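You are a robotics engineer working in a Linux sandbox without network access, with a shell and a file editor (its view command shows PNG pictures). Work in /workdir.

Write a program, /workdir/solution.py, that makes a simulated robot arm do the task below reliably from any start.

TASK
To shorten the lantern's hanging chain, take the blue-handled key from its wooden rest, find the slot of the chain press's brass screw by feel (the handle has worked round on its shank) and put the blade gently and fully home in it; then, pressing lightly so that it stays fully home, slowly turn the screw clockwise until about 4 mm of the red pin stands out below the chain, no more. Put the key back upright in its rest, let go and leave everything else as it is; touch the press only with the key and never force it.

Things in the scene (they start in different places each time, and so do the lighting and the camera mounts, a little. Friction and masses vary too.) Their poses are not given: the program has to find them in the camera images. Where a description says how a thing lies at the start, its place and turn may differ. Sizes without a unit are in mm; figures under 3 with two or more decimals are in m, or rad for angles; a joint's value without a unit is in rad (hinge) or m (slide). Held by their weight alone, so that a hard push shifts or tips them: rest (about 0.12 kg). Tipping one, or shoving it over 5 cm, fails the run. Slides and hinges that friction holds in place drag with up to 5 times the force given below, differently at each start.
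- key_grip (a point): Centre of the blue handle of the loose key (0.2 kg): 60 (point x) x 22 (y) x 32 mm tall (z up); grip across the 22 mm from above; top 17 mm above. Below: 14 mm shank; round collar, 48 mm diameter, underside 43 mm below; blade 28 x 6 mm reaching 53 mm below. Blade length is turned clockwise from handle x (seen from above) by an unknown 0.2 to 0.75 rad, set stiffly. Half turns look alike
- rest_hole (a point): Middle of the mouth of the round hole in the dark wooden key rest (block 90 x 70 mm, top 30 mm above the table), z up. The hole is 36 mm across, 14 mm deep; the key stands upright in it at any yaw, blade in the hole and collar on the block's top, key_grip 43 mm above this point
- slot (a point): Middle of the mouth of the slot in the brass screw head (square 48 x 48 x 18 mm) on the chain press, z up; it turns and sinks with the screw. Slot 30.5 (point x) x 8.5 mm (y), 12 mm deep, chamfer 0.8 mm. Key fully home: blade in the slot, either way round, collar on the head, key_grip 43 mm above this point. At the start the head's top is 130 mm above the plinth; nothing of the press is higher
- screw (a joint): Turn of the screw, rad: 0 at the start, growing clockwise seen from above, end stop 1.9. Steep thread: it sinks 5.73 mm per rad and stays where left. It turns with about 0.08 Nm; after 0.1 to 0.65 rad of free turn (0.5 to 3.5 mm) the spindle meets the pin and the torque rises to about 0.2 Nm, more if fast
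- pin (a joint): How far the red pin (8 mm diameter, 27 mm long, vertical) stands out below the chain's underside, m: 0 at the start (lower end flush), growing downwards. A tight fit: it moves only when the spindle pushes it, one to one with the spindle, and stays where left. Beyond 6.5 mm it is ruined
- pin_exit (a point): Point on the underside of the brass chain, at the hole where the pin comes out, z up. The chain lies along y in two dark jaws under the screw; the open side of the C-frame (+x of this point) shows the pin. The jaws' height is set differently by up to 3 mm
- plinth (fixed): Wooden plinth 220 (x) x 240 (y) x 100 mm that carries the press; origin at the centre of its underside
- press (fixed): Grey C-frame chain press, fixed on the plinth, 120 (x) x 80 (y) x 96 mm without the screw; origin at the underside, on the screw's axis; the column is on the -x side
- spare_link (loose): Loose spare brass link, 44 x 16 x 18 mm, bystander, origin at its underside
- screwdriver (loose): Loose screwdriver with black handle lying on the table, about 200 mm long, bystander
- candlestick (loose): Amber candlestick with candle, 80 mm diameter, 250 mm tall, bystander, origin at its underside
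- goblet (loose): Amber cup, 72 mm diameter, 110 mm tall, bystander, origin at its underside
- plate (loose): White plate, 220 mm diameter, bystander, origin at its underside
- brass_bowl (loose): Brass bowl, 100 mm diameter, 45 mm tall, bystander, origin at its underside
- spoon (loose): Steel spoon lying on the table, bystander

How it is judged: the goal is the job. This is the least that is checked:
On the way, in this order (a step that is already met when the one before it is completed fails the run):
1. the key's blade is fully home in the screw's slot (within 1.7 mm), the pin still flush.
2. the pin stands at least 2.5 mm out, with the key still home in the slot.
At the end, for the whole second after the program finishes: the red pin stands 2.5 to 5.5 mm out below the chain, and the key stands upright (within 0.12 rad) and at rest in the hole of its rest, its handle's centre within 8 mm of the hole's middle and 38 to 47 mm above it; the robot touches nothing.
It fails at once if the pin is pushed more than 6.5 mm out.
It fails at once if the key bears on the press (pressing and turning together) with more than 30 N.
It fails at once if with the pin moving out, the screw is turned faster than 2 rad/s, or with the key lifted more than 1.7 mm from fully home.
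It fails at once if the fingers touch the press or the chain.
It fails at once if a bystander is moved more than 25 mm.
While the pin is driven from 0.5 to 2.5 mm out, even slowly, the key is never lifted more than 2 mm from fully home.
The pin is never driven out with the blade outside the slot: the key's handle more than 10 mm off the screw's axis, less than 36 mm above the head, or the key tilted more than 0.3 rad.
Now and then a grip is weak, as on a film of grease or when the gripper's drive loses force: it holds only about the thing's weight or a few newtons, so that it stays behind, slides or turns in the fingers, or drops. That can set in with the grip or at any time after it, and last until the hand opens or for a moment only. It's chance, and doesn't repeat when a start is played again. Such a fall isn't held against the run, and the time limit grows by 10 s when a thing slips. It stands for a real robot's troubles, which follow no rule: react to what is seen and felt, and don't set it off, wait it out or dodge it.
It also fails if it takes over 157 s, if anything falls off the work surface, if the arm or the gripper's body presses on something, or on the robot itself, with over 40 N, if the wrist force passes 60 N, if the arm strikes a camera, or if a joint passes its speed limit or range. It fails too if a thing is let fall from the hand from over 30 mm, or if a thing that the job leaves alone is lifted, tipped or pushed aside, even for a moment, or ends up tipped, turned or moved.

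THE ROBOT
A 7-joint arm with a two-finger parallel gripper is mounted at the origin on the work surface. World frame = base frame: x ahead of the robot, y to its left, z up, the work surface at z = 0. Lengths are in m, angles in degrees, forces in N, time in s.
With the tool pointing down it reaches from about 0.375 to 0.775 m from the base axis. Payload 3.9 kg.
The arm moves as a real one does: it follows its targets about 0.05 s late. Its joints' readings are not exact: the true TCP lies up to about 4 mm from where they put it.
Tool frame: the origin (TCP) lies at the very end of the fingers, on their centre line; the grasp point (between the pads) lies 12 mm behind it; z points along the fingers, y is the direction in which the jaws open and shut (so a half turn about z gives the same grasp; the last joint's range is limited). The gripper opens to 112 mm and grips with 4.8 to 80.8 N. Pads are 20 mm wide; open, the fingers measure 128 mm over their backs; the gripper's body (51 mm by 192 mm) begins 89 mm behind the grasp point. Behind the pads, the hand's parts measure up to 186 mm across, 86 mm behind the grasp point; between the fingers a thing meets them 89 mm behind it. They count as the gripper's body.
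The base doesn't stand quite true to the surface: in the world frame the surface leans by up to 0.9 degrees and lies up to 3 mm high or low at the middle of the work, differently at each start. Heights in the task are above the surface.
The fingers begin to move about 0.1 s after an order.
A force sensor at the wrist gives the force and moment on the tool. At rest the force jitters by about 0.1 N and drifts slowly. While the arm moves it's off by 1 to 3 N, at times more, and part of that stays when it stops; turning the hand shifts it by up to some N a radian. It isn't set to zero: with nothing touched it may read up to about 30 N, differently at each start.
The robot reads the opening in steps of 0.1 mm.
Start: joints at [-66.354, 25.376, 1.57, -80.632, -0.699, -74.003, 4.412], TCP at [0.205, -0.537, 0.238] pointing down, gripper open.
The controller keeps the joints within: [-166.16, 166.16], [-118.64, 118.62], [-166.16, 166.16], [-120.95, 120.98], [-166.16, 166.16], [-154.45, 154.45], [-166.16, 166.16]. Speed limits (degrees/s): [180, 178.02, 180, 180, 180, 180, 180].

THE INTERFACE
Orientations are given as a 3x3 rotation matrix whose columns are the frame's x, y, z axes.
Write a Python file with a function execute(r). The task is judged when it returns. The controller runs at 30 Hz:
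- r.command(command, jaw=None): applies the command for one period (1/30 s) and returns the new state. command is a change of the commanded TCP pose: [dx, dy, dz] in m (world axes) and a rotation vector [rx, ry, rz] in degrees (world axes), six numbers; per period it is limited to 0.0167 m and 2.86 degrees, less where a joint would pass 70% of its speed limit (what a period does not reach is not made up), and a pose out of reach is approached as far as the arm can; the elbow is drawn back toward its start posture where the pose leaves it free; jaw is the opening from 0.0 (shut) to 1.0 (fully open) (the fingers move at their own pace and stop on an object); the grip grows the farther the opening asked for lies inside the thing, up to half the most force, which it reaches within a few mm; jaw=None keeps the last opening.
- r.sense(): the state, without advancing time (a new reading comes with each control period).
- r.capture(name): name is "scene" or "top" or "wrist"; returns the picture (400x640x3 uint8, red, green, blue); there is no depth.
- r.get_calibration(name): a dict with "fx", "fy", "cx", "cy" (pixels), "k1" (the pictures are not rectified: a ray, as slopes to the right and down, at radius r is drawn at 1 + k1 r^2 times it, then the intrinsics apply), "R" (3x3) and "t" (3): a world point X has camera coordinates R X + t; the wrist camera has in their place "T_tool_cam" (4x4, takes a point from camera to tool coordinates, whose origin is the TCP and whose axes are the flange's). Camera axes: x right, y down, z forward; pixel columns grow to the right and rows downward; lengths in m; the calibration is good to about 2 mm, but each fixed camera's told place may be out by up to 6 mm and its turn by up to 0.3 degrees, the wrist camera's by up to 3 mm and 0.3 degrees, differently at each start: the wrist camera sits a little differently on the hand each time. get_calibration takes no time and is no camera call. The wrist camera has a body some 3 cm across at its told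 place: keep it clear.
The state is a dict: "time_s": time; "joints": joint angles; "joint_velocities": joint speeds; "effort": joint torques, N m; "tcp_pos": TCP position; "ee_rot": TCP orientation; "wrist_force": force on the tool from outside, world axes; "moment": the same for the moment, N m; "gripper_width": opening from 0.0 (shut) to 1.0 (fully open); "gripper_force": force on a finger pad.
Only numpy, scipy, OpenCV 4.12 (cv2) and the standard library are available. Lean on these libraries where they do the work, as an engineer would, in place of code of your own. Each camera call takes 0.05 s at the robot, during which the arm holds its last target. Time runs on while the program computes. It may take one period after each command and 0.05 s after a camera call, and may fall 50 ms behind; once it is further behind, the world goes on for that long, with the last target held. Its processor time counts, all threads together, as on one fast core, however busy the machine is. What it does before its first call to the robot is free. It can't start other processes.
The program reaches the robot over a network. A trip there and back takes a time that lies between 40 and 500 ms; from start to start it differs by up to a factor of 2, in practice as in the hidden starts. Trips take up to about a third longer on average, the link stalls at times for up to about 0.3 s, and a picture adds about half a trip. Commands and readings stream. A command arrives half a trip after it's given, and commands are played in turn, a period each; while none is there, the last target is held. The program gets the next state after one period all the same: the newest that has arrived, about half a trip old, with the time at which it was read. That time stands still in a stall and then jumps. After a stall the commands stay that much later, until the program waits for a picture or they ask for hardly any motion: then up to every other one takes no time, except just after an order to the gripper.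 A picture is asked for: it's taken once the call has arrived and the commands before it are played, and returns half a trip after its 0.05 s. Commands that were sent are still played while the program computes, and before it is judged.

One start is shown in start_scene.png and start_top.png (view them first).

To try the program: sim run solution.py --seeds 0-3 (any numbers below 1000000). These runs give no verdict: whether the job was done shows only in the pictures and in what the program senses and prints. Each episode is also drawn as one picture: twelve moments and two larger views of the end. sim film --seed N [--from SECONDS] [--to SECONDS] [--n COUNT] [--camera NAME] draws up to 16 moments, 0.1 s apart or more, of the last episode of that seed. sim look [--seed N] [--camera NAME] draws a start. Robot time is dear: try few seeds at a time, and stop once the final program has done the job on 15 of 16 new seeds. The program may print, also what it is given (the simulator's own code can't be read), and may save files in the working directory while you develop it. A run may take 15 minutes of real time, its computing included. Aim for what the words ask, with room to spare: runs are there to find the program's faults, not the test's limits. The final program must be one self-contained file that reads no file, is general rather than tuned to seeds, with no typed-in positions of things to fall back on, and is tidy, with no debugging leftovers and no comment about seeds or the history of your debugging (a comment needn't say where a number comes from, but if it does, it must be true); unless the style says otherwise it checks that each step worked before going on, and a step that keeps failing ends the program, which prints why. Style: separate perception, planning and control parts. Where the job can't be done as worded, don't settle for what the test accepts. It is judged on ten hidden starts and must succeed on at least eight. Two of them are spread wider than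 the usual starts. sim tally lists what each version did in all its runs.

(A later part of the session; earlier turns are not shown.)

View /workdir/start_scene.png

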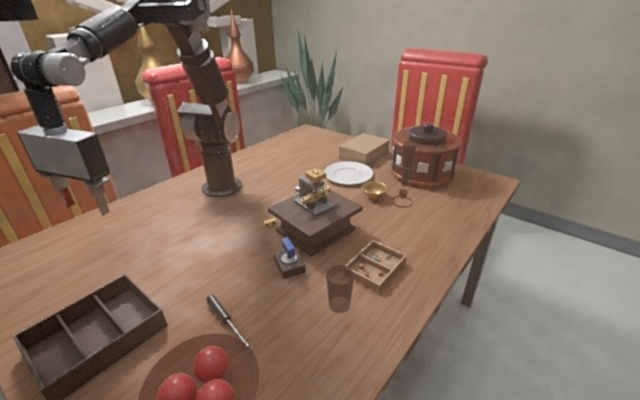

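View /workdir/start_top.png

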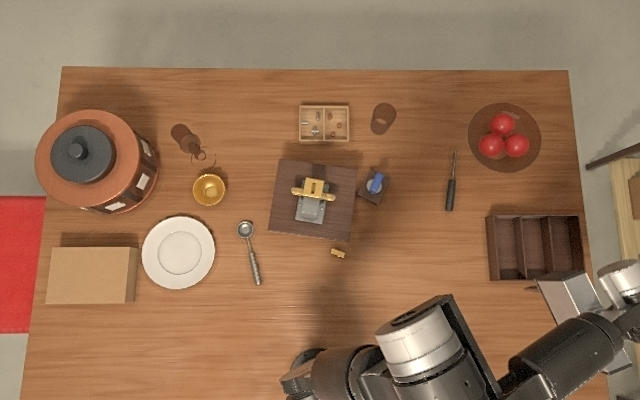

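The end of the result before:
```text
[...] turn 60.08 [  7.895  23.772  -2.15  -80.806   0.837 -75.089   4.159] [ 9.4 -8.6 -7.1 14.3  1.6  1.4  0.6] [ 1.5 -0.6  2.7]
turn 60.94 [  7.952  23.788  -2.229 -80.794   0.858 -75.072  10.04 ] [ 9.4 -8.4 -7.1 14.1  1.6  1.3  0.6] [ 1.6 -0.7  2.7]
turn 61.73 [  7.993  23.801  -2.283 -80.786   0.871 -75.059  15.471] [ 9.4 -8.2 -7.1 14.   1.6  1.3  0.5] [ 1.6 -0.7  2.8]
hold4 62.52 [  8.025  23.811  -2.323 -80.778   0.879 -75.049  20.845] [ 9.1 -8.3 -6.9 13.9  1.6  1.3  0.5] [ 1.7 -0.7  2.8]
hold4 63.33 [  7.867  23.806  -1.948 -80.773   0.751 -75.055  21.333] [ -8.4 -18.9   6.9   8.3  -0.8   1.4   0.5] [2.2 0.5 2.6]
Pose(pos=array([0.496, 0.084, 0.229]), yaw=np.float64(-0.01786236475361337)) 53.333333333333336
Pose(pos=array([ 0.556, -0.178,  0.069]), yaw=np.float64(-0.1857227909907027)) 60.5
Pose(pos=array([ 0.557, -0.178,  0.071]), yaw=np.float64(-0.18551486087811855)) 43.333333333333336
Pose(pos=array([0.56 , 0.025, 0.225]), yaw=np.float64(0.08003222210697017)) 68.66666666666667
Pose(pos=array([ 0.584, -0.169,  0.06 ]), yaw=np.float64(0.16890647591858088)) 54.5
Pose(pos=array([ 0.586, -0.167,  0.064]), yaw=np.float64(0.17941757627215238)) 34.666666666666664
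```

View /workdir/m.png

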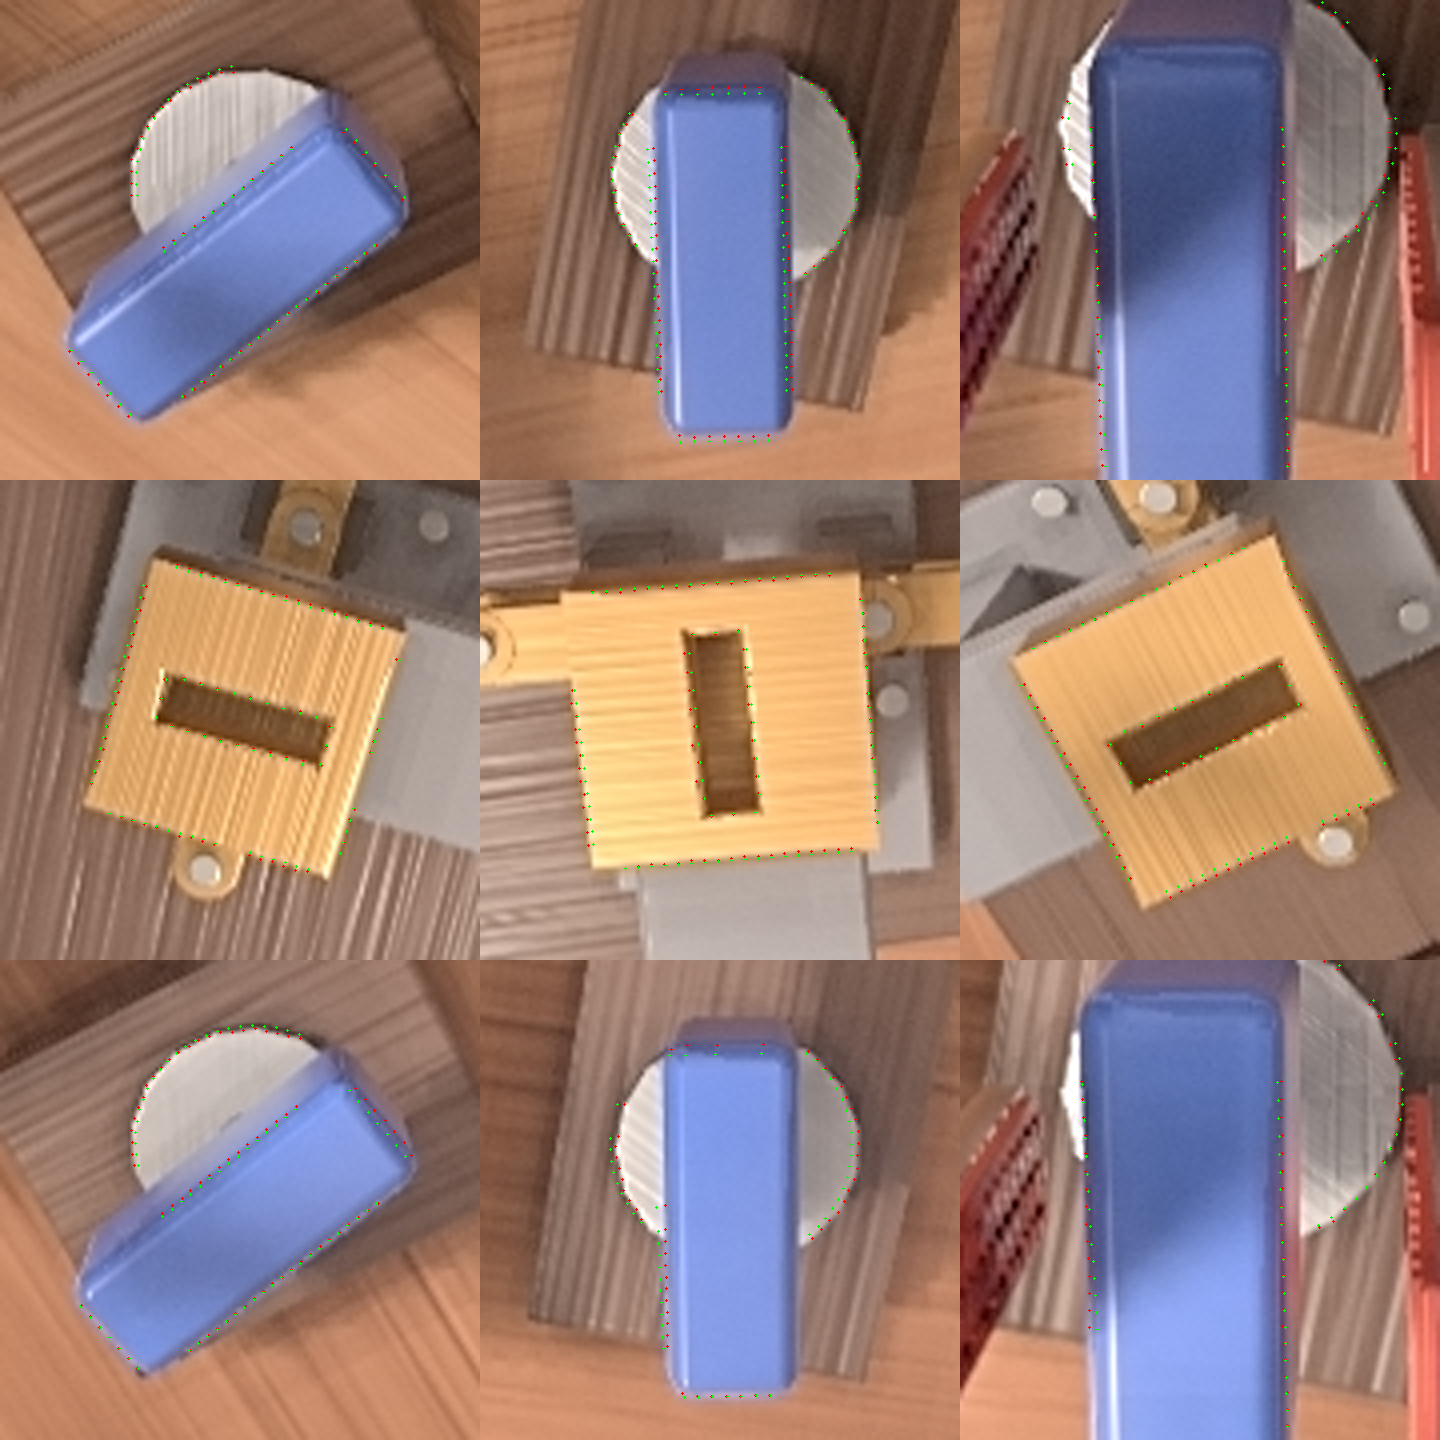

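```bash
cd /workdir; cat > c_plan.py <<'E'
# --------------------------------------------------------------------------------------
# Planning
# --------------------------------------------------------------------------------------

TRAVEL_HEIGHT = HEAD_TOP + 75 * MM  # of the TCP: a held key's blade clears the press
LOOK_HEIGHT = 48 * MM  # of the TCP above what it looks at


def pointing_down(yaw):
    """Hand orientation with the fingers down and the tool's x axis at `yaw`."""
    return yaw_matrix(yaw) @ np.diag([1.0, -1.0, -1.0])


def bearing(pos):
    """The hand yaw at which the last joint is near the middle of its range."""
    return np.arctan2(pos[1], pos[0])


def at_height(pos, z):
    return np.array([pos[0], pos[1], z])


def look_yaws(pos, count, current_yaw):
    """Hand yaws spanning a half turn, so that errors of the camera's mount cancel."""
    yaws = bearing(pos) + np.linspace(-np.pi / 2, np.pi / 2, count)
    return yaws if current_yaw < bearing(pos) else yaws[::-1]


def sweep_range(slot_yaw):
    """Hand yaws between which a clockwise sweep lines the blade up with the slot.

    At the first the blade is sure to lie across the slot, so it lands on the head.
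    """
    return slot_yaw + BLADE_TWIST[1] + 0.19, slot_yaw + BLADE_TWIST[0] - 0.15


E
cat > d_ctrl.py <<'E'
# --------------------------------------------------------------------------------------
# Control
# --------------------------------------------------------------------------------------

class Arm:
    """Streams targets to the hand, which always points down, and keeps recent readings."""

    def __init__(self, robot):
        self.robot = robot
        self.state = robot.sense()
        self.recent = deque([self.state], maxlen=12)
        self.pos = np.array(self.state["tcp_pos"])
        self.yaw = self.measured_yaw
        self.rot = np.array(self.state["ee_rot"])
        self.zero = np.zeros(6)

    @property
    def tcp(self):
        return np.asarray(self.state["tcp_pos"])

    @property
    def measured_yaw(self):
        rot = self.state["ee_rot"]
        return np.arctan2(rot[1][0], rot[0][0])

    def wrench(self, count=3):
        """Force and moment since the last tare, averaged over the newest readings."""
        newest = list(self.recent)[-count:]
        return np.mean([np.r_[s["wrist_force"], s["moment"]] for s in newest], axis=0) - self.zero

    def tare(self):
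        self.zero = self.zero + self.wrench(8)

    def step(self, shift=(0, 0, 0), turn=0.0, jaw=None):
        self.pos = self.pos + shift
        self.yaw += turn
        rot = pointing_down(self.yaw)
        change = Rotation.from_matrix(rot @ self.rot.T).as_rotvec(degrees=True)
        self.rot = rot
        self.state = self.robot.command(np.r_[shift, change], jaw)
        self.recent.append(self.state)

    def wait(self, seconds, jaw=None):
        for _ in range(round(seconds / DT)):
            self.step(jaw=jaw)

    def move(self, pos, yaw=None, speed=0.3):
        """Go straight to a pose, starting and stopping smoothly; `speed` is the peak."""
        shift = pos - self.pos
        turn = 0.0 if yaw is None else yaw - self.yaw
        length = np.linalg.norm(shift)
        seconds = max(1.5 * length / speed, np.sqrt(6 * length / 1.0), 1.5 * abs(turn) / 1.4, 0.3)
        u = np.linspace(0, 1, int(seconds / DT) + 2)
        for share in np.diff(u * u * (3 - 2 * u)):
            self.step(share * shift, share * turn)

    def picture(self, name):
        image = self.robot.capture(name)
        self.state = self.robot.sense()
        self.recent.append(self.state)
        return image

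    def view(self):
        self.wait(0.25)
        image = self.picture("wrist")
        return WristView(image, self.robot.get_calibration("wrist"), self.tcp,
                         np.asarray(self.state["ee_rot"]))

    def correction(self, target):
        """One period's shift towards `target`, against the offset that joint friction leaves."""
        return np.clip(0.7 * (target - self.tcp), -2 * MM, 2 * MM) * DT


class Job:
    def __init__(self, robot):
        self.robot = robot
        self.arm = Arm(robot)
        self.mount = np.zeros(6)

    def say(self, text):
        print(f"{self.arm.state['time_s']:6.1f} s  {text}")

    def run(self):
        self.survey()
        self.locate_slot()
        self.locate_key()
        self.grasp()
        self.carry()
        self.touch_head()
        self.sweep()
        self.insert()
        self.turn()
        self.withdraw()
        self.put_back()

    def survey(self):
        image, camera = self.arm.picture("top"), Camera.fixed(self.robot.get_calibration("top"))
        self.slot = spot_head(image, camera, (0.575, 0.0), (0.25, 0.45), 2.5 * MM)
        self.key = spot_key(image, camera, REST_TOP - COLLAR_BOTTOM)
        self.arm.move(at_height(self.arm.pos, TRAVEL_HEIGHT))

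    def locate_slot(self):
        arm = self.arm
        views, guesses = [], []
        for yaw in look_yaws(self.slot.pos, 3, arm.yaw):
            arm.move(at_height(self.slot.pos, HEAD_TOP + LOOK_HEIGHT), yaw)
            view = arm.view()
            guess = spot_head(view.image, view.camera(self.mount), self.slot.pos, (0.055, 0.055), MM)
            guess.yaw = half_turn_near(guess.yaw, self.slot.yaw)
            views.append(view)
            guesses.append(guess)
        self.slot, self.mount, support = fit_pose(head_edges, views, guesses, self.mount, True)
        self.say(f"slot {self.slot} {self.mount} {support}")
        arm.move(at_height(arm.pos, TRAVEL_HEIGHT))

    def locate_key(self):
        arm = self.arm
        views, guesses = [], []
        yaws = look_yaws(self.key.pos, 2, arm.yaw)
        height = self.key.pos[2] + self.slot.pos[2] - HEAD_TOP
        arm.move(at_height(self.key.pos, TRAVEL_HEIGHT), yaws[0])
        for yaw in yaws:
            arm.move(at_height(self.key.pos, height + HANDLE_TOP + LOOK_HEIGHT), yaw)
            view = arm.view()
            guess = spot_key(view.image, view.camera(self.mount), height)
            guess.yaw = half_turn_near(guess.yaw, guesses[0].yaw if guesses else bearing(self.key.pos))
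            views.append(view)
            guesses.append(guess)
        self.key, _, support = fit_pose(key_edges, views, guesses, self.mount)
        self.say(f"key {self.key} {support}")

    def grasp(self):
        arm = self.arm
        target = self.key.pos - PAD_DEPTH * UP
        arm.step(jaw=46 * MM / JAW_SPAN)
        arm.move(target + 50 * MM * UP, self.key.yaw)
        arm.move(target, speed=0.08)
        arm.wait(0.6)
        for _ in range(30):
            arm.step(arm.correction(target))
        arm.wait(0.9, jaw=0.0)
        view = arm.view()
        self.held = view.hand_rot.T @ (self.key.pos - view.tcp)
        self.held[1] = 0
        self.rest_tcp, self.rest_yaw = arm.tcp, arm.yaw
        self.say(f"held {self.held / MM}")
        arm.move(arm.pos + 25 * MM * UP, speed=0.06)
        arm.view()

    def over_slot(self, z):
        return at_height(self.slot.pos - pointing_down(self.arm.yaw) @ self.held, z)

    def centring(self):
        return self.arm.correction(self.over_slot(self.arm.tcp[2]))

    def carry(self):
        arm = self.arm
        first, _ = sweep_range(self.slot.yaw)
        self.top = self.slot.pos[2] - BLADE_TIP + self.held[2]
        arm.move(at_height(arm.pos, TRAVEL_HEIGHT), first - 0.3)
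        arm.move(self.over_slot(TRAVEL_HEIGHT))
        arm.move(self.over_slot(self.top + 4 * MM), first, speed=0.06)
        arm.view()

    def touch_head(self):
        arm = self.arm
        arm.wait(0.3)
        arm.tare()
        while arm.wrench()[2] < 1.5:
            if arm.tcp[2] < self.top - 6 * MM:
                raise Failure("no head")
            arm.step(self.centring() - 1.0 * MM * DT * UP)
        self.say(f"touch {(arm.tcp[2] - self.top) / MM}")
        self.top = arm.tcp[2]

    def pressing(self):
        return np.clip(0.07 * MM * (self.arm.wrench()[2] - 4.0), -0.3 * MM, 1.5 * MM) * DT * UP

    def sweep(self):
        arm = self.arm
        _, last = sweep_range(self.slot.yaw)
        while arm.tcp[2] > self.top - 1.3 * MM:
            if arm.yaw < last:
                raise Failure("no slot")
            light = arm.wrench()[2] < 1.5
            arm.step(self.centring() + (-0.8 * MM * DT * UP if light else self.pressing()), -0.06 * DT)
        self.say(f"in slot at {arm.measured_yaw - self.slot.yaw} cmd {arm.yaw - self.slot.yaw}")

    def insert(self):
        arm = self.arm
        home = self.top - BLADE_DEPTH
        while True:
            gap = arm.tcp[2] - home
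            if arm.wrench()[2] > 2.5 and gap < 1 * MM:
                break
            if gap < -3 * MM:
                raise Failure("no collar")
            if arm.wrench()[2] > 4:
                arm.step(self.centring() + self.pressing())
            else:
                arm.step(self.centring() - np.clip(0.55 * gap, 0.7 * MM, 3 * MM) * DT * UP)
        self.say(f"home {gap / MM}")

    def turn(self):
        arm = self.arm
        start = arm.yaw
        rate = 0.08
        while start - arm.yaw < 1.15:
            sink = THREAD * rate * DT * UP * (start - arm.yaw > 0.08)
            arm.step(self.centring() + self.pressing() - sink, -rate * DT)
            if arm.wrench()[2] > 18 or arm.wrench()[5] > 1.0:
                break

    def withdraw(self):
        arm = self.arm
        arm.move(arm.pos + 1.5 * MM * UP, arm.yaw + 0.06)
        arm.move(arm.pos + 16 * MM * UP, speed=0.015)
        arm.move(at_height(arm.pos, TRAVEL_HEIGHT))
        arm.view()

    def put_back(self):
        arm = self.arm
        arm.move(at_height(self.rest_tcp, TRAVEL_HEIGHT), self.rest_yaw)
        arm.move(self.rest_tcp + 16 * MM * UP)
        arm.view()
        arm.wait(0.3)
        arm.tare()
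        while arm.wrench()[2] < 2.5:
            gap = arm.tcp[2] - self.rest_tcp[2]
            if gap < -5 * MM:
                raise Failure("no rest")
            arm.step(arm.correction(at_height(self.rest_tcp, arm.tcp[2])) - np.clip(0.55 * gap, 1 * MM, 4 * MM) * DT * UP)
        self.say(f"rest {gap / MM}")
        arm.wait(0.8, jaw=46 * MM / JAW_SPAN)
        arm.move(arm.pos + 70 * MM * UP, speed=0.1)
        arm.view()


def execute(r):
    try:
        Job(r).run()
    except Failure as failure:
        print(f"Stopped: {failure}")
E
cat > wrap.py <<'E'

import pickle, sys
np.set_printoptions(precision=4,suppress=True,linewidth=160)
_execute=execute
class Rec:
    def __init__(s,r): s.r=r; s.log=[]; s.pics=[]; s.c=np.zeros(6); s.s0=r.sense()
    def tag(s):
        f=sys._getframe(2)
        while f and not isinstance(f.f_locals.get('self'),Job): f=f.f_back
        out=[]
        while f and isinstance(f.f_locals.get('self'),Job): out.append(f.f_code.co_name); f=f.f_back
        return '/'.join(out[:2][::-1])
    def command(s,c,jaw=None):
        st=s.r.command(c,jaw); s.c=s.c+c; s.log.append(dict(st,cp=s.s0['tcp_pos']+s.c[:3],cy=s.c[5],tag=s.tag())); return st
    def sense(s): return s.r.sense()
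    def get_calibration(s,n): return s.r.get_calibration(n)
    def capture(s,n):
        im=s.r.capture(n); s.pics.append((n,im,s.r.sense(),s.tag())); return im
def execute(r):
    R=Rec(r); cal={n:r.get_calibration(n) for n in("scene","top","wrist")}; jobs=[]
    i0=Job.__init__
    def init(self,*a): i0(self,*a); jobs.append(self)
    Job.__init__=init
    name=int(abs(cal['top']['t'][0])*1e6)
    try: _execute(R)
    finally:
        j={k:((v.pos,v.yaw) if isinstance(v,Pose) else v) for k,v in vars(jobs[0]).items() if isinstance(v,(Pose,np.ndarray,float))}
        pickle.dump(dict(cal=cal,log=R.log,pics=R.pics,job=j),open(f'd/r{name}.pkl','wb')); print('log',name)
E
cat > mk.sh <<'E'
cat a_head.py b_perc.py > perc.py; cat a_head.py b_perc.py c_plan.py d_ctrl.py > solution.py; cat solution.py wrap.py > dev.py
E
cat > plot.py <<'E'
import pickle,sys,numpy as np,cv2
def panel(t,ys,names,W=900,H=150,marks=()):
    im=np.full((H,W,3),255,np.uint8); lo=min(y.min() for y in ys); hi=max(y.max() for y in ys)+1e-9
    X=lambda v:((v-t[0])/(t[-1]-t[0])*(W-50)+45); Y=lambda v:(H-8-(v-lo)/(hi-lo)*(H-16))
    st=10**np.floor(np.log10((hi-lo)/2)); st*= 5 if (hi-lo)/st>15 else 2 if (hi-lo)/st>7 else 1
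    for g in np.arange(np.ceil(lo/st)*st,hi,st):
        cv2.line(im,(45,int(Y(g))),(W,int(Y(g))),(225,)*3); cv2.putText(im,'%.3g'%round(g,6),(0,int(Y(g))+4),0,.38,(0,0,0))
    for g in np.arange(np.ceil(t[0]/5)*5,t[-1],5): cv2.line(im,(int(X(g)),0),(int(X(g)),H),(225,)*3); cv2.putText(im,'%d'%g,(int(X(g)),H-2),0,.35,(0,0,0))
    for m in marks: cv2.line(im,(int(X(m)),0),(int(X(m)),H),(150,)*3)
    for i,(y,n) in enumerate(zip(ys,names)):
        c=[(200,0,0),(0,150,0),(0,0,220)][i]; cv2.polylines(im,[np.c_[X(t),Y(y)].astype(np.int32)],False,c); cv2.putText(im,n,(60+90*i,12),0,.45,c)
    cv2.line(im,(0,H-1),(W,H-1),(0,0,0)); return im
cols=[]
for f in sys.argv[1:]:
    D=pickle.load(open(f'd/r{f}.pkl','rb')); L=D['log']
    idx=[i for i,l in enumerate(L) if any(k in l['tag'] for k in('touch_head','sweep','insert','turn','withdraw'))]; L=L[idx[0]:idx[-1]]
    g=lambda k:np.array([l[k] for l in L]); t=g('time_s'); F=g('wrist_force');M=g('moment');F=F-F[5:12].mean(0);M=M-M[5:12].mean(0)
    P=(g('tcp_pos')-D['job']['slot'][0])*1e3; C=(g('cp')-D['job']['slot'][0])*1e3; R=g('ee_rot'); yaw=np.arctan2(R[:,1,0],R[:,0,0])-D['job']['slot'][1]
    mk=[t[i] for i in range(1,len(L)) if L[i]['tag']!=L[i-1]['tag']]
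    cols.append(np.vstack([panel(t,F.T,['fx','fy','fz'],marks=mk),panel(t,[M[:,2],M[:,2]+F[:,2]*.00573],['mz','eff'],H=220,marks=mk),panel(t,np.clip(P.T[:2],-4,4),['x','y'],marks=mk),panel(t,np.clip([P[:,2]-41,C[:,2]-41],-30,6),['z','cz'],H=220,marks=mk),panel(t,[yaw],['yaw '+f],H=120,marks=mk),panel(t,[g('gripper_width')*112,g('gripper_force')],['w','gf'],H=80)]))
if len(cols)>2:
    cols+=[cols[0]*0]*(len(cols)%2); cv2.imwrite('m.png',np.vstack([np.hstack(cols[i:i+2]) for i in range(0,len(cols),2)]))
else: cv2.imwrite('m.png',np.hstack(cols))
E
sh mk.sh; sim run dev.py --seeds 0-1
```

```text
seed 0: stopped at 157.01 s: out of time (157.01 s, 0.09 s of it while the program computed)
  peaks (forces smoothed over 0.04 s; joint_speed as a share of its limit): {'wrist_N': 25.63, 'joint_speed': 0.43}
  printed:
      11.7 s  slot Pose(pos=array([0.4955, 0.0838, 0.2275]), yaw=np.float64(-0.015558948449648651)) [ 0.0017 -0.0002 -0.0001 -0.      0.0034  0.    ] 52.0
      20.3 s  key Pose(pos=array([ 0.5566, -0.1769,  0.0653]), yaw=np.float64(-0.18558090818790693)) 40.5
      26.9 s  held [ -0.6346   0.     -11.5588]
      42.4 s  touch -2.9764941188455407
      46.8 s  in slot at 0.7197344199091608 cmd 0.6759999999999996
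    log 11420
seed 1: ran (55.82 s, 0.11 s of it while the program computed)
  peaks (forces smoothed over 0.04 s; joint_speed as a share of its limit): {'wrist_N': 11.83, 'joint_speed': 0.43}
  printed:
      10.7 s  slot Pose(pos=array([0.5598, 0.0245, 0.2269]), yaw=np.float64(0.0793193119872941)) [ 0.0006  0.0022  0.     -0.0011  0.0012 -0.0002] 74.66666666666667
      18.6 s  key Pose(pos=array([ 0.588 , -0.1676,  0.0668]), yaw=np.float64(0.16357856280238445)) 49.5
      25.3 s  held [ -0.3997   0.     -11.5028]
      39.2 s  touch -3.0019297256884125
    Stopped: no slot
    log 34782
seed 0 drawn, picture: /workdir/pics/film_7_0.png
seed 1 drawn, picture: /workdir/pics/film_7_1.png
2 run
```

```bash
cd /workdir; sed -i 's/L=L\[idx\[0\]:idx\[-1\]\]/L=L[idx[0]:min(idx[-1],idx[0]+int(30*float(__import__("os").environ.get("T",70))))]/' plot.py; T=30 python3 plot.py 11420 34782
```

View /workdir/m.png

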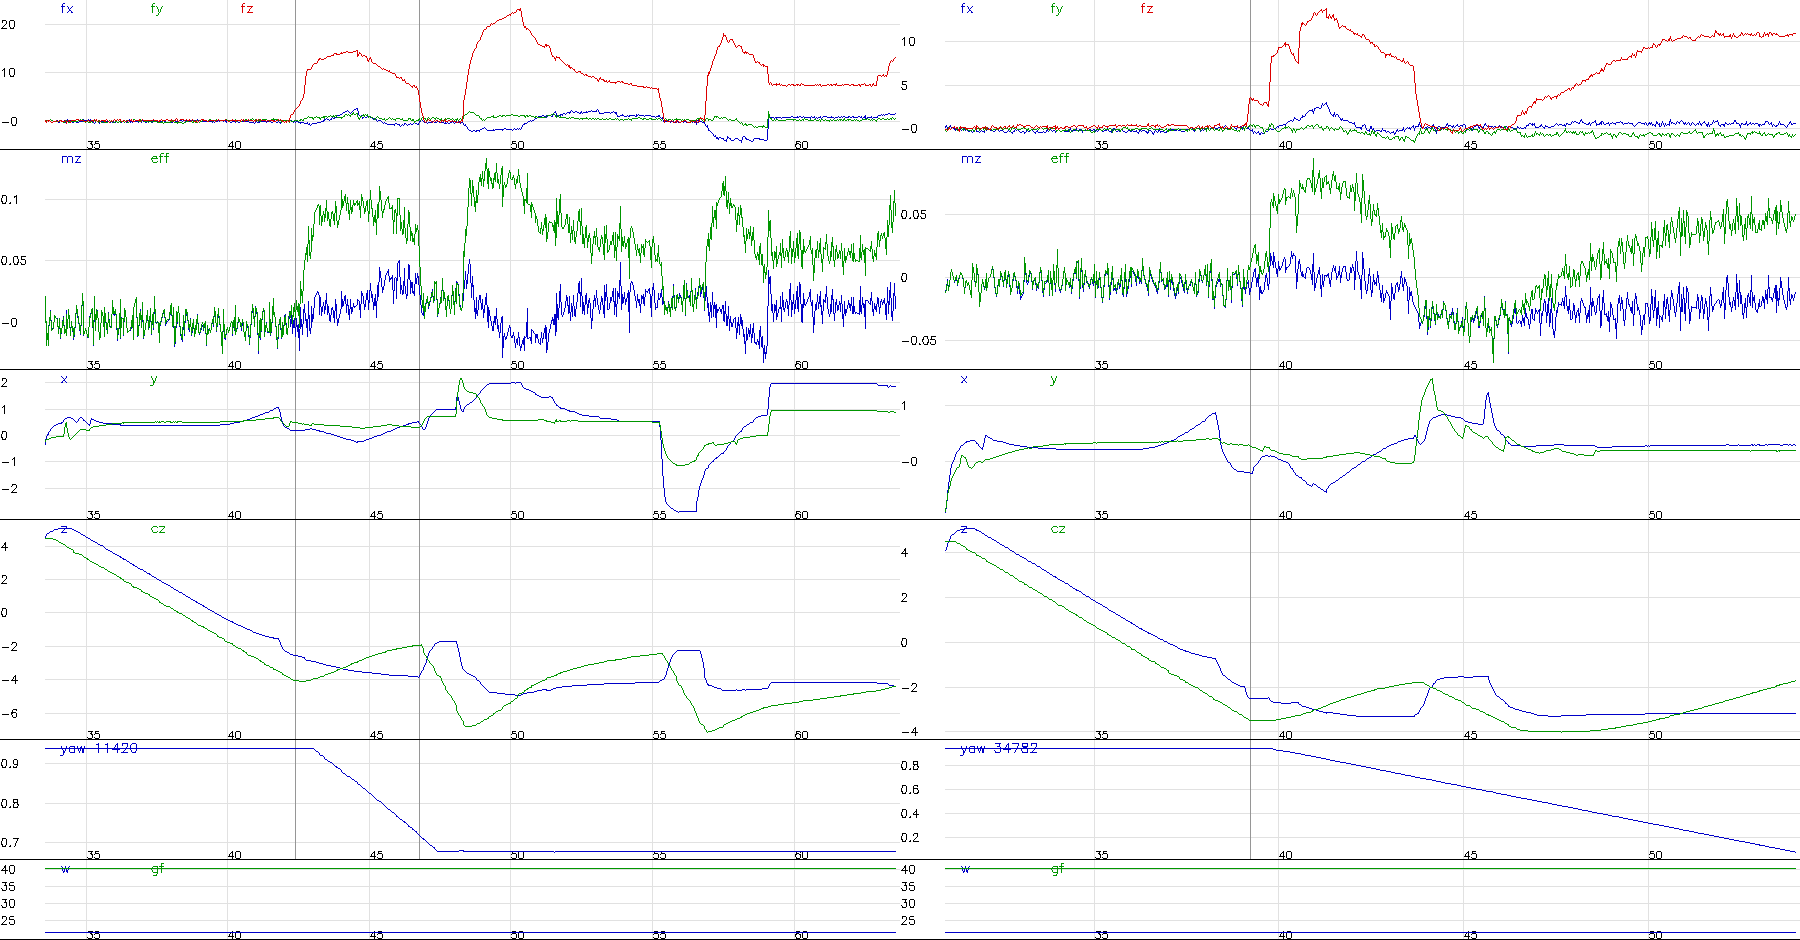

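```bash
cd /workdir; cat > id1.py <<'E'
import pickle,numpy as np
from scipy.spatial.transform import Rotation as Rot
from scipy.optimize import least_squares
np.set_printoptions(precision=4,suppress=True,linewidth=170)
Ds=[pickle.load(open(f'd/r{n}.pkl','rb')) for n in (11420,34782)]
L=[l for D in Ds for l in D['log'][:1300:6]]
Q=np.radians([l['joints'] for l in L]);P=np.array([l['tcp_pos'] for l in L]);R=np.array([l['ee_rot'] for l in L])
def fk(q,x,sg,jac=False):
    ax=np.array([[0,0,1],[0,1,0],[0,0,1],[0,1,0],[0,0,1],[0,1,0],[0,0,1.]])*np.array(sg)[:,None]
    off=x.reshape(7,3); p=np.zeros((len(q),3)); r=np.tile(np.eye(3),(len(q),1,1)); A=[];O=[]
    for i in range(7):
        A.append(r@ax[i]);O.append(p.copy())
        r=r@Rot.from_rotvec(q[:,i:i+1]*ax[i]).as_matrix(); p=p+r@off[i]
    if jac: return np.stack([np.c_[np.cross(a,p-o),a] for a,o in zip(A,O)],-1)
    return p,r
import itertools
best=[]
for s in itertools.product((1,-1),repeat=5):
    sg=(1,1)+s; _,r=fk(Q,np.zeros(21),sg); E=Rot.from_matrix(r.transpose(0,2,1)@R); best.append(((E*E[0].inv()).magnitude().max(),sg))
best.sort(); print(best[:2]); sg=best[0][1]
o=least_squares(lambda x:np.r_[(fk(Q,x,sg)[0]-P).ravel(),x*1e-4],np.zeros(21)); x=o.x; print(x.reshape(7,3),np.abs(o.fun).max())
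pickle.dump((x,sg),open('d/kin.pkl','wb'))
for D in Ds:
    L=[l for l in D['log'][:1700]]; idx=[i for i,l in enumerate(L) if any(k in l['tag'] for k in('touch_head','sweep','insert'))][40:-5]
    q=np.radians([l['joints'] for l in L]); J=fk(q,x,sg,True); tau=np.array([l['effort'] for l in L])
    P=np.array([l['tcp_pos'] for l in L]);C=np.array([l['cp'] for l in L]);R=np.array([l['ee_rot'] for l in L]);zz=R[:,:,2]
    for d in (14,17,20,23,26):
        A=[];b=[]
        for i in idx:
            e=np.r_[C[i-d]-P[i],np.cross(zz[i],[0,0,-1])[:2]*.3]; Ji=J[i][:5,:6].copy();Ji[3:]*=.3
            A.append(np.c_[Ji*tau[i,:6],np.eye(5)]);b.append(e)
        A=np.vstack(A);b=np.concatenate(b);c=np.linalg.lstsq(A,b,rcond=None)[0];print(d,1/c[:6],np.std(A@c-b)*1e3)
    print(J[idx[0]]); print(np.linalg.svd(J[idx[0]])[2][-1])
    print(tau[idx].min(0),tau[idx].max(0))
D=Ds[1]
for l in D['log']:
    if 36<l['time_s']<47 and round(l['time_s']*30)%8==0: print(round(l['time_s'],2),l['joints'].round(3),l['effort'].round(1),l['wrist_force'][2].round(1))
E
python3 id1.py
```

```text
[(np.float64(7.033702374662983e-16), (1, 1, 1, -1, 1, -1, 1)), (np.float64(0.5951951517998073), (1, 1, 1, -1, -1, -1, 1))]
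[[ 0.      0.0382  0.2766]
 [-0.      0.0382  0.2328]
 [ 0.     -0.0344  0.2328]
 [-0.     -0.0344  0.1935]
 [ 0.     -0.0232  0.1934]
 [ 0.     -0.0231  0.1757]
 [-0.      0.      0.1757]] 2.7662867367222273e-05
14 [ 64622.8075   6503.7223 -24555.2376   2986.1809  -9347.4715   1144.8087] 0.7486642968781357
17 [ 63517.4167   6684.7809 -25302.4362   3015.8467  -9385.4801   1164.6922] 0.7151773492249608
20 [ 72757.5169   6923.9466 -23299.4625   3060.3592  -9121.0552   1191.2526] 0.6854496384098681
23 [105888.1648   7231.6192 -19619.3287   3120.6885  -8598.1482   1225.3034] 0.6599164326124076
26 [350414.3796   7620.6184 -15719.8685   3197.7297  -7907.5871   1267.8134] 0.6387928750066139
[[-0.084  -0.0035 -0.0084  0.4375 -0.1024  0.3386  0.    ]
 [ 0.4961 -0.0006  0.4922  0.1075  0.3237  0.0941 -0.    ]
 [ 0.     -0.5031 -0.0185  0.3743 -0.0444  0.0004  0.    ]
 [ 0.     -0.1592  0.2526  0.2607  0.9305  0.2677  0.0009]
 [ 0.      0.9872  0.0407 -0.965   0.2588 -0.9635  0.0011]
 [ 1.      0.      0.9667 -0.0275 -0.2592 -0.0008 -1.    ]]
[-0.5872 -0.1206  0.7431 -0.147  -0.1831  0.0062  0.1826]
[-11.7707 -42.6373  -7.5835  -0.1241  -2.815   -2.1047  -0.5288] [ 9.8608 -3.018   6.4617 19.795   1.6257  3.0592  0.6385]
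14 [   3019.8726 -163333.5359     861.3118   20552.9712    1726.9712   -3290.6572] 0.32098831277895046
17 [   3514.6425 -138939.9383     951.9894   19683.0541    1505.5721   -3403.9444] 0.300848122776703
20 [   4221.0856 -119292.2136    1065.7523   19104.0107    1325.287    -3533.5493] 0.28202776768522164
23 [   5294.2334 -103062.7514    1210.8242   18770.0755    1178.108    -3682.6408] 0.26479209066648723
26 [  7092.6369 -89567.6883   1400.6526  18651.2362   1058.8755  -3855.6485] 0.24943098065731828
[[-0.0245 -0.0042  0.0481  0.4297 -0.0609  0.3475  0.    ]
 [ 0.5601 -0.0001  0.5242  0.0439  0.338   0.0524 -0.    ]
 [ 0.     -0.5606 -0.0252  0.3784 -0.0449  0.0003  0.    ]
 [ 0.     -0.0294  0.369   0.1397  0.9661  0.1491  0.0008]
 [ 0.      0.9996  0.0109 -0.9892  0.1459 -0.9888  0.0012]
 [ 1.      0.      0.9294 -0.0439 -0.213  -0.001  -1.    ]]
[-0.5262 -0.1193  0.7472 -0.1586 -0.2674  0.0071  0.2322]
[  9.2523 -33.4255  -8.6198   6.7641   0.8393  -1.3483  -0.5236] [11.2662 -8.4322 -6.3473 20.1692  1.8822  1.7187  0.5537]
36.27 [  4.672  22.473   2.587 -80.35   -0.953 -77.147 -51.127] [  9.6 -15.7  -7.2  20.    1.1   1.4  -0.5] -7.8
36.27 [  4.675  22.474   2.583 -80.351  -0.951 -77.146 -51.129] [  9.6 -15.7  -7.2  20.    1.1   1.4  -0.5] -7.9
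36.53 [  4.756  22.502   2.465 -80.351  -0.906 -77.112 -51.166] [  9.6 -15.7  -7.2  19.8   1.1   1.4  -0.5] -7.8
36.8 [  4.832  22.529   2.355 -80.351  -0.864 -77.077 -51.201] [  9.6 -15.7  -7.2  19.3   1.1   1.4  -0.5] -7.8
37.07 [  4.901  22.554   2.254 -80.351  -0.826 -77.042 -51.233] [  9.6 -15.7  -7.2  18.6   1.1   1.4  -0.5] -7.7
37.33 [  4.979  22.582   2.14  -80.351  -0.783 -76.998 -51.269] [  9.5 -15.8  -7.2  17.3   1.1   1.4  -0.5] -7.7
37.61 [  5.035  22.601   2.059 -80.351  -0.751 -76.96  -51.296] [  9.6 -15.7  -7.2  15.3   1.1   1.4  -0.5] -7.9
37.87 [  5.084  22.616   1.988 -80.35   -0.723 -76.924 -51.318] [  9.6 -15.8  -7.3  12.8   1.1   1.4  -0.5] -8.1
38.12 [  5.132  22.629   1.916 -80.35   -0.696 -76.884 -51.341] [  9.6 -15.8  -7.2   9.6   1.1   1.4  -0.5] -7.7
38.41 [  5.177  22.634   1.851 -80.43   -0.669 -76.845 -51.362] [  9.5 -15.4  -7.1   8.4   1.1   1.4  -0.5] -7.9
38.67 [  5.217  22.634   1.794 -80.503  -0.648 -76.802 -51.381] [  9.6 -14.7  -7.3   8.2   1.1   1.4  -0.5] -8.0
38.92 [  5.251  22.634   1.744 -80.542  -0.628 -76.765 -51.397] [  9.6 -13.4  -7.3   8.2   1.1   1.4  -0.5] -7.9
39.21 [  5.285  22.691   1.696 -80.549  -0.613 -76.746 -51.412] [  9.7 -15.   -7.3   7.8   1.1   1.6  -0.5] -4.6
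39.47 [  5.317  22.692   1.65  -80.55   -0.613 -76.701 -51.426] [  9.5 -13.7  -7.2   7.2   1.4   1.6  -0.5] -5.1
39.73 [  5.37   22.698   1.558 -80.548  -0.555 -76.666 -51.276] [  9.7 -12.8  -7.    7.3   1.3   1.5   0.5] -4.2
39.99 [  5.505  22.731   1.373 -80.54   -0.51  -76.642 -50.4  ] [  9.6 -11.   -7.    8.5   1.5   1.3   0.5] 1.2
39.99 [  5.505  22.731   1.373 -80.54   -0.51  -76.642 -50.4  ] [  9.6 -11.   -7.    8.5   1.5   1.3   0.5] 1.2
40.25 [  5.583  22.739   1.264 -80.54   -0.474 -76.629 -49.828] [ 9.8 -9.9 -7.1  9.1  1.6  1.2  0.5] 1.6
40.52 [  5.692  22.74    1.103 -80.541  -0.411 -76.628 -48.964] [ 9.7 -9.  -7.  10.5  1.6  1.1  0.5] -0.6
41.07 [  5.892  22.799   0.829 -80.533  -0.322 -76.602 -47.155] [ 9.6 -8.8 -7.  13.3  1.7  0.7  0.5] 5.3
41.33 [  5.973  22.824   0.718 -80.512  -0.281 -76.602 -46.271] [ 9.6 -9.1 -7.  14.1  1.7  0.5  0.5] 4.7
41.61 [  6.045  22.865   0.613 -80.469  -0.239 -76.606 -45.355] [ 9.6 -9.5 -6.9 14.7  1.7  0.3  0.5] 4.0
41.87 [  6.106  22.9     0.525 -80.431  -0.203 -76.609 -44.492] [  9.7 -10.   -6.9  15.3   1.7   0.1   0.5] 3.4
42.12 [  6.161  22.931   0.444 -80.398  -0.171 -76.612 -43.626] [  9.7 -10.4  -6.8  15.9   1.7  -0.1   0.5] 2.9
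42.4 [  6.214  22.959   0.365 -80.365  -0.144 -76.614 -42.702] [  9.8 -10.7  -6.7  16.3   1.7  -0.3   0.5] 2.2
42.67 [  6.259  22.983   0.296 -80.337  -0.121 -76.615 -41.803] [  9.9 -11.1  -6.6  16.7   1.7  -0.5   0.5] 1.4
42.92 [  6.298  23.003   0.236 -80.314  -0.105 -76.615 -40.958] [ 10.1 -11.5  -6.6  16.9   1.8  -0.6   0.5] 0.5
42.95 [  6.302  23.005   0.228 -80.311  -0.103 -76.615 -40.846] [ 10.1 -11.5  -6.5  16.9   1.8  -0.7   0.5] 0.5
43.2 [  6.338  23.02    0.173 -80.291  -0.087 -76.615 -40.001] [ 10.2 -11.8  -6.5  17.1   1.8  -0.8   0.5] -0.1
43.48 [  6.376  23.035   0.12  -80.274  -0.07  -76.614 -39.068] [ 10.3 -12.1  -6.4  17.3   1.8  -0.9   0.5] -0.3
43.99 [  6.469  23.107   0.086 -80.027   0.048 -76.878 -37.232] [  9.5 -16.7  -7.7  20.1   1.   -1.3   0.5] -7.6
44.27 [  6.497  23.107   0.023 -79.922   0.048 -76.95  -36.278] [  9.6 -19.2  -7.2  20.    0.9  -1.3   0.5] -8.0
44.52 [  6.509  23.107  -0.013 -79.906   0.047 -76.959 -35.41 ] [  9.6 -20.7  -7.5  19.9   1.   -1.2   0.5] -8.0
44.79 [  6.518  23.107  -0.053 -79.906   0.048 -76.959 -34.524] [  9.6 -22.4  -7.5  18.6   1.3  -0.8   0.5] -8.3
45.05 [  6.533  23.107  -0.09  -79.906   0.098 -76.959 -33.657] [  9.5 -24.   -7.5  16.3   1.   -0.2   0.5] -8.1
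45.08 [  6.535  23.107  -0.093 -79.906   0.1   -76.959 -33.546] [  9.5 -24.2  -7.5  15.9   1.   -0.1   0.5] -8.1
45.6 [  6.569  23.107  -0.156 -79.906   0.099 -76.894 -31.798] [  9.6 -27.3  -7.5   8.1   1.1   1.4   0.5] -8.1
45.87 [  6.584  23.107  -0.185 -80.028   0.099 -76.805 -30.895] [  9.6 -28.7  -7.5   8.2   1.3   1.4   0.5] -7.9
46.12 [  6.598  23.107  -0.211 -80.087   0.131 -76.755 -30.018] [  9.6 -30.1  -7.4   8.2   1.    1.4   0.5] -8.2
46.15 [  6.6    23.107  -0.213 -80.093   0.146 -76.751 -29.933] [  9.5 -30.3  -7.5   8.2   1.    1.4   0.5] -8.2
46.41 [  6.616  23.106  -0.24  -80.133   0.149 -76.712 -29.053] [  9.6 -31.9  -7.4   7.9   0.9   1.4   0.5] -7.3
46.67 [  6.63   23.106  -0.264 -80.156   0.148 -76.68  -28.143] [  9.8 -33.   -7.2   7.6   0.8   1.5   0.5] -6.1
46.92 [  6.639  23.105  -0.281 -80.175   0.147 -76.654 -27.321] [  9.9 -33.3  -7.1   7.3   0.9   1.5   0.5] -5.0
46.95 [  6.64   23.105  -0.284 -80.177   0.147 -76.65  -27.206] [  9.9 -33.4  -7.1   7.2   0.9   1.5   0.5] -5.2
```

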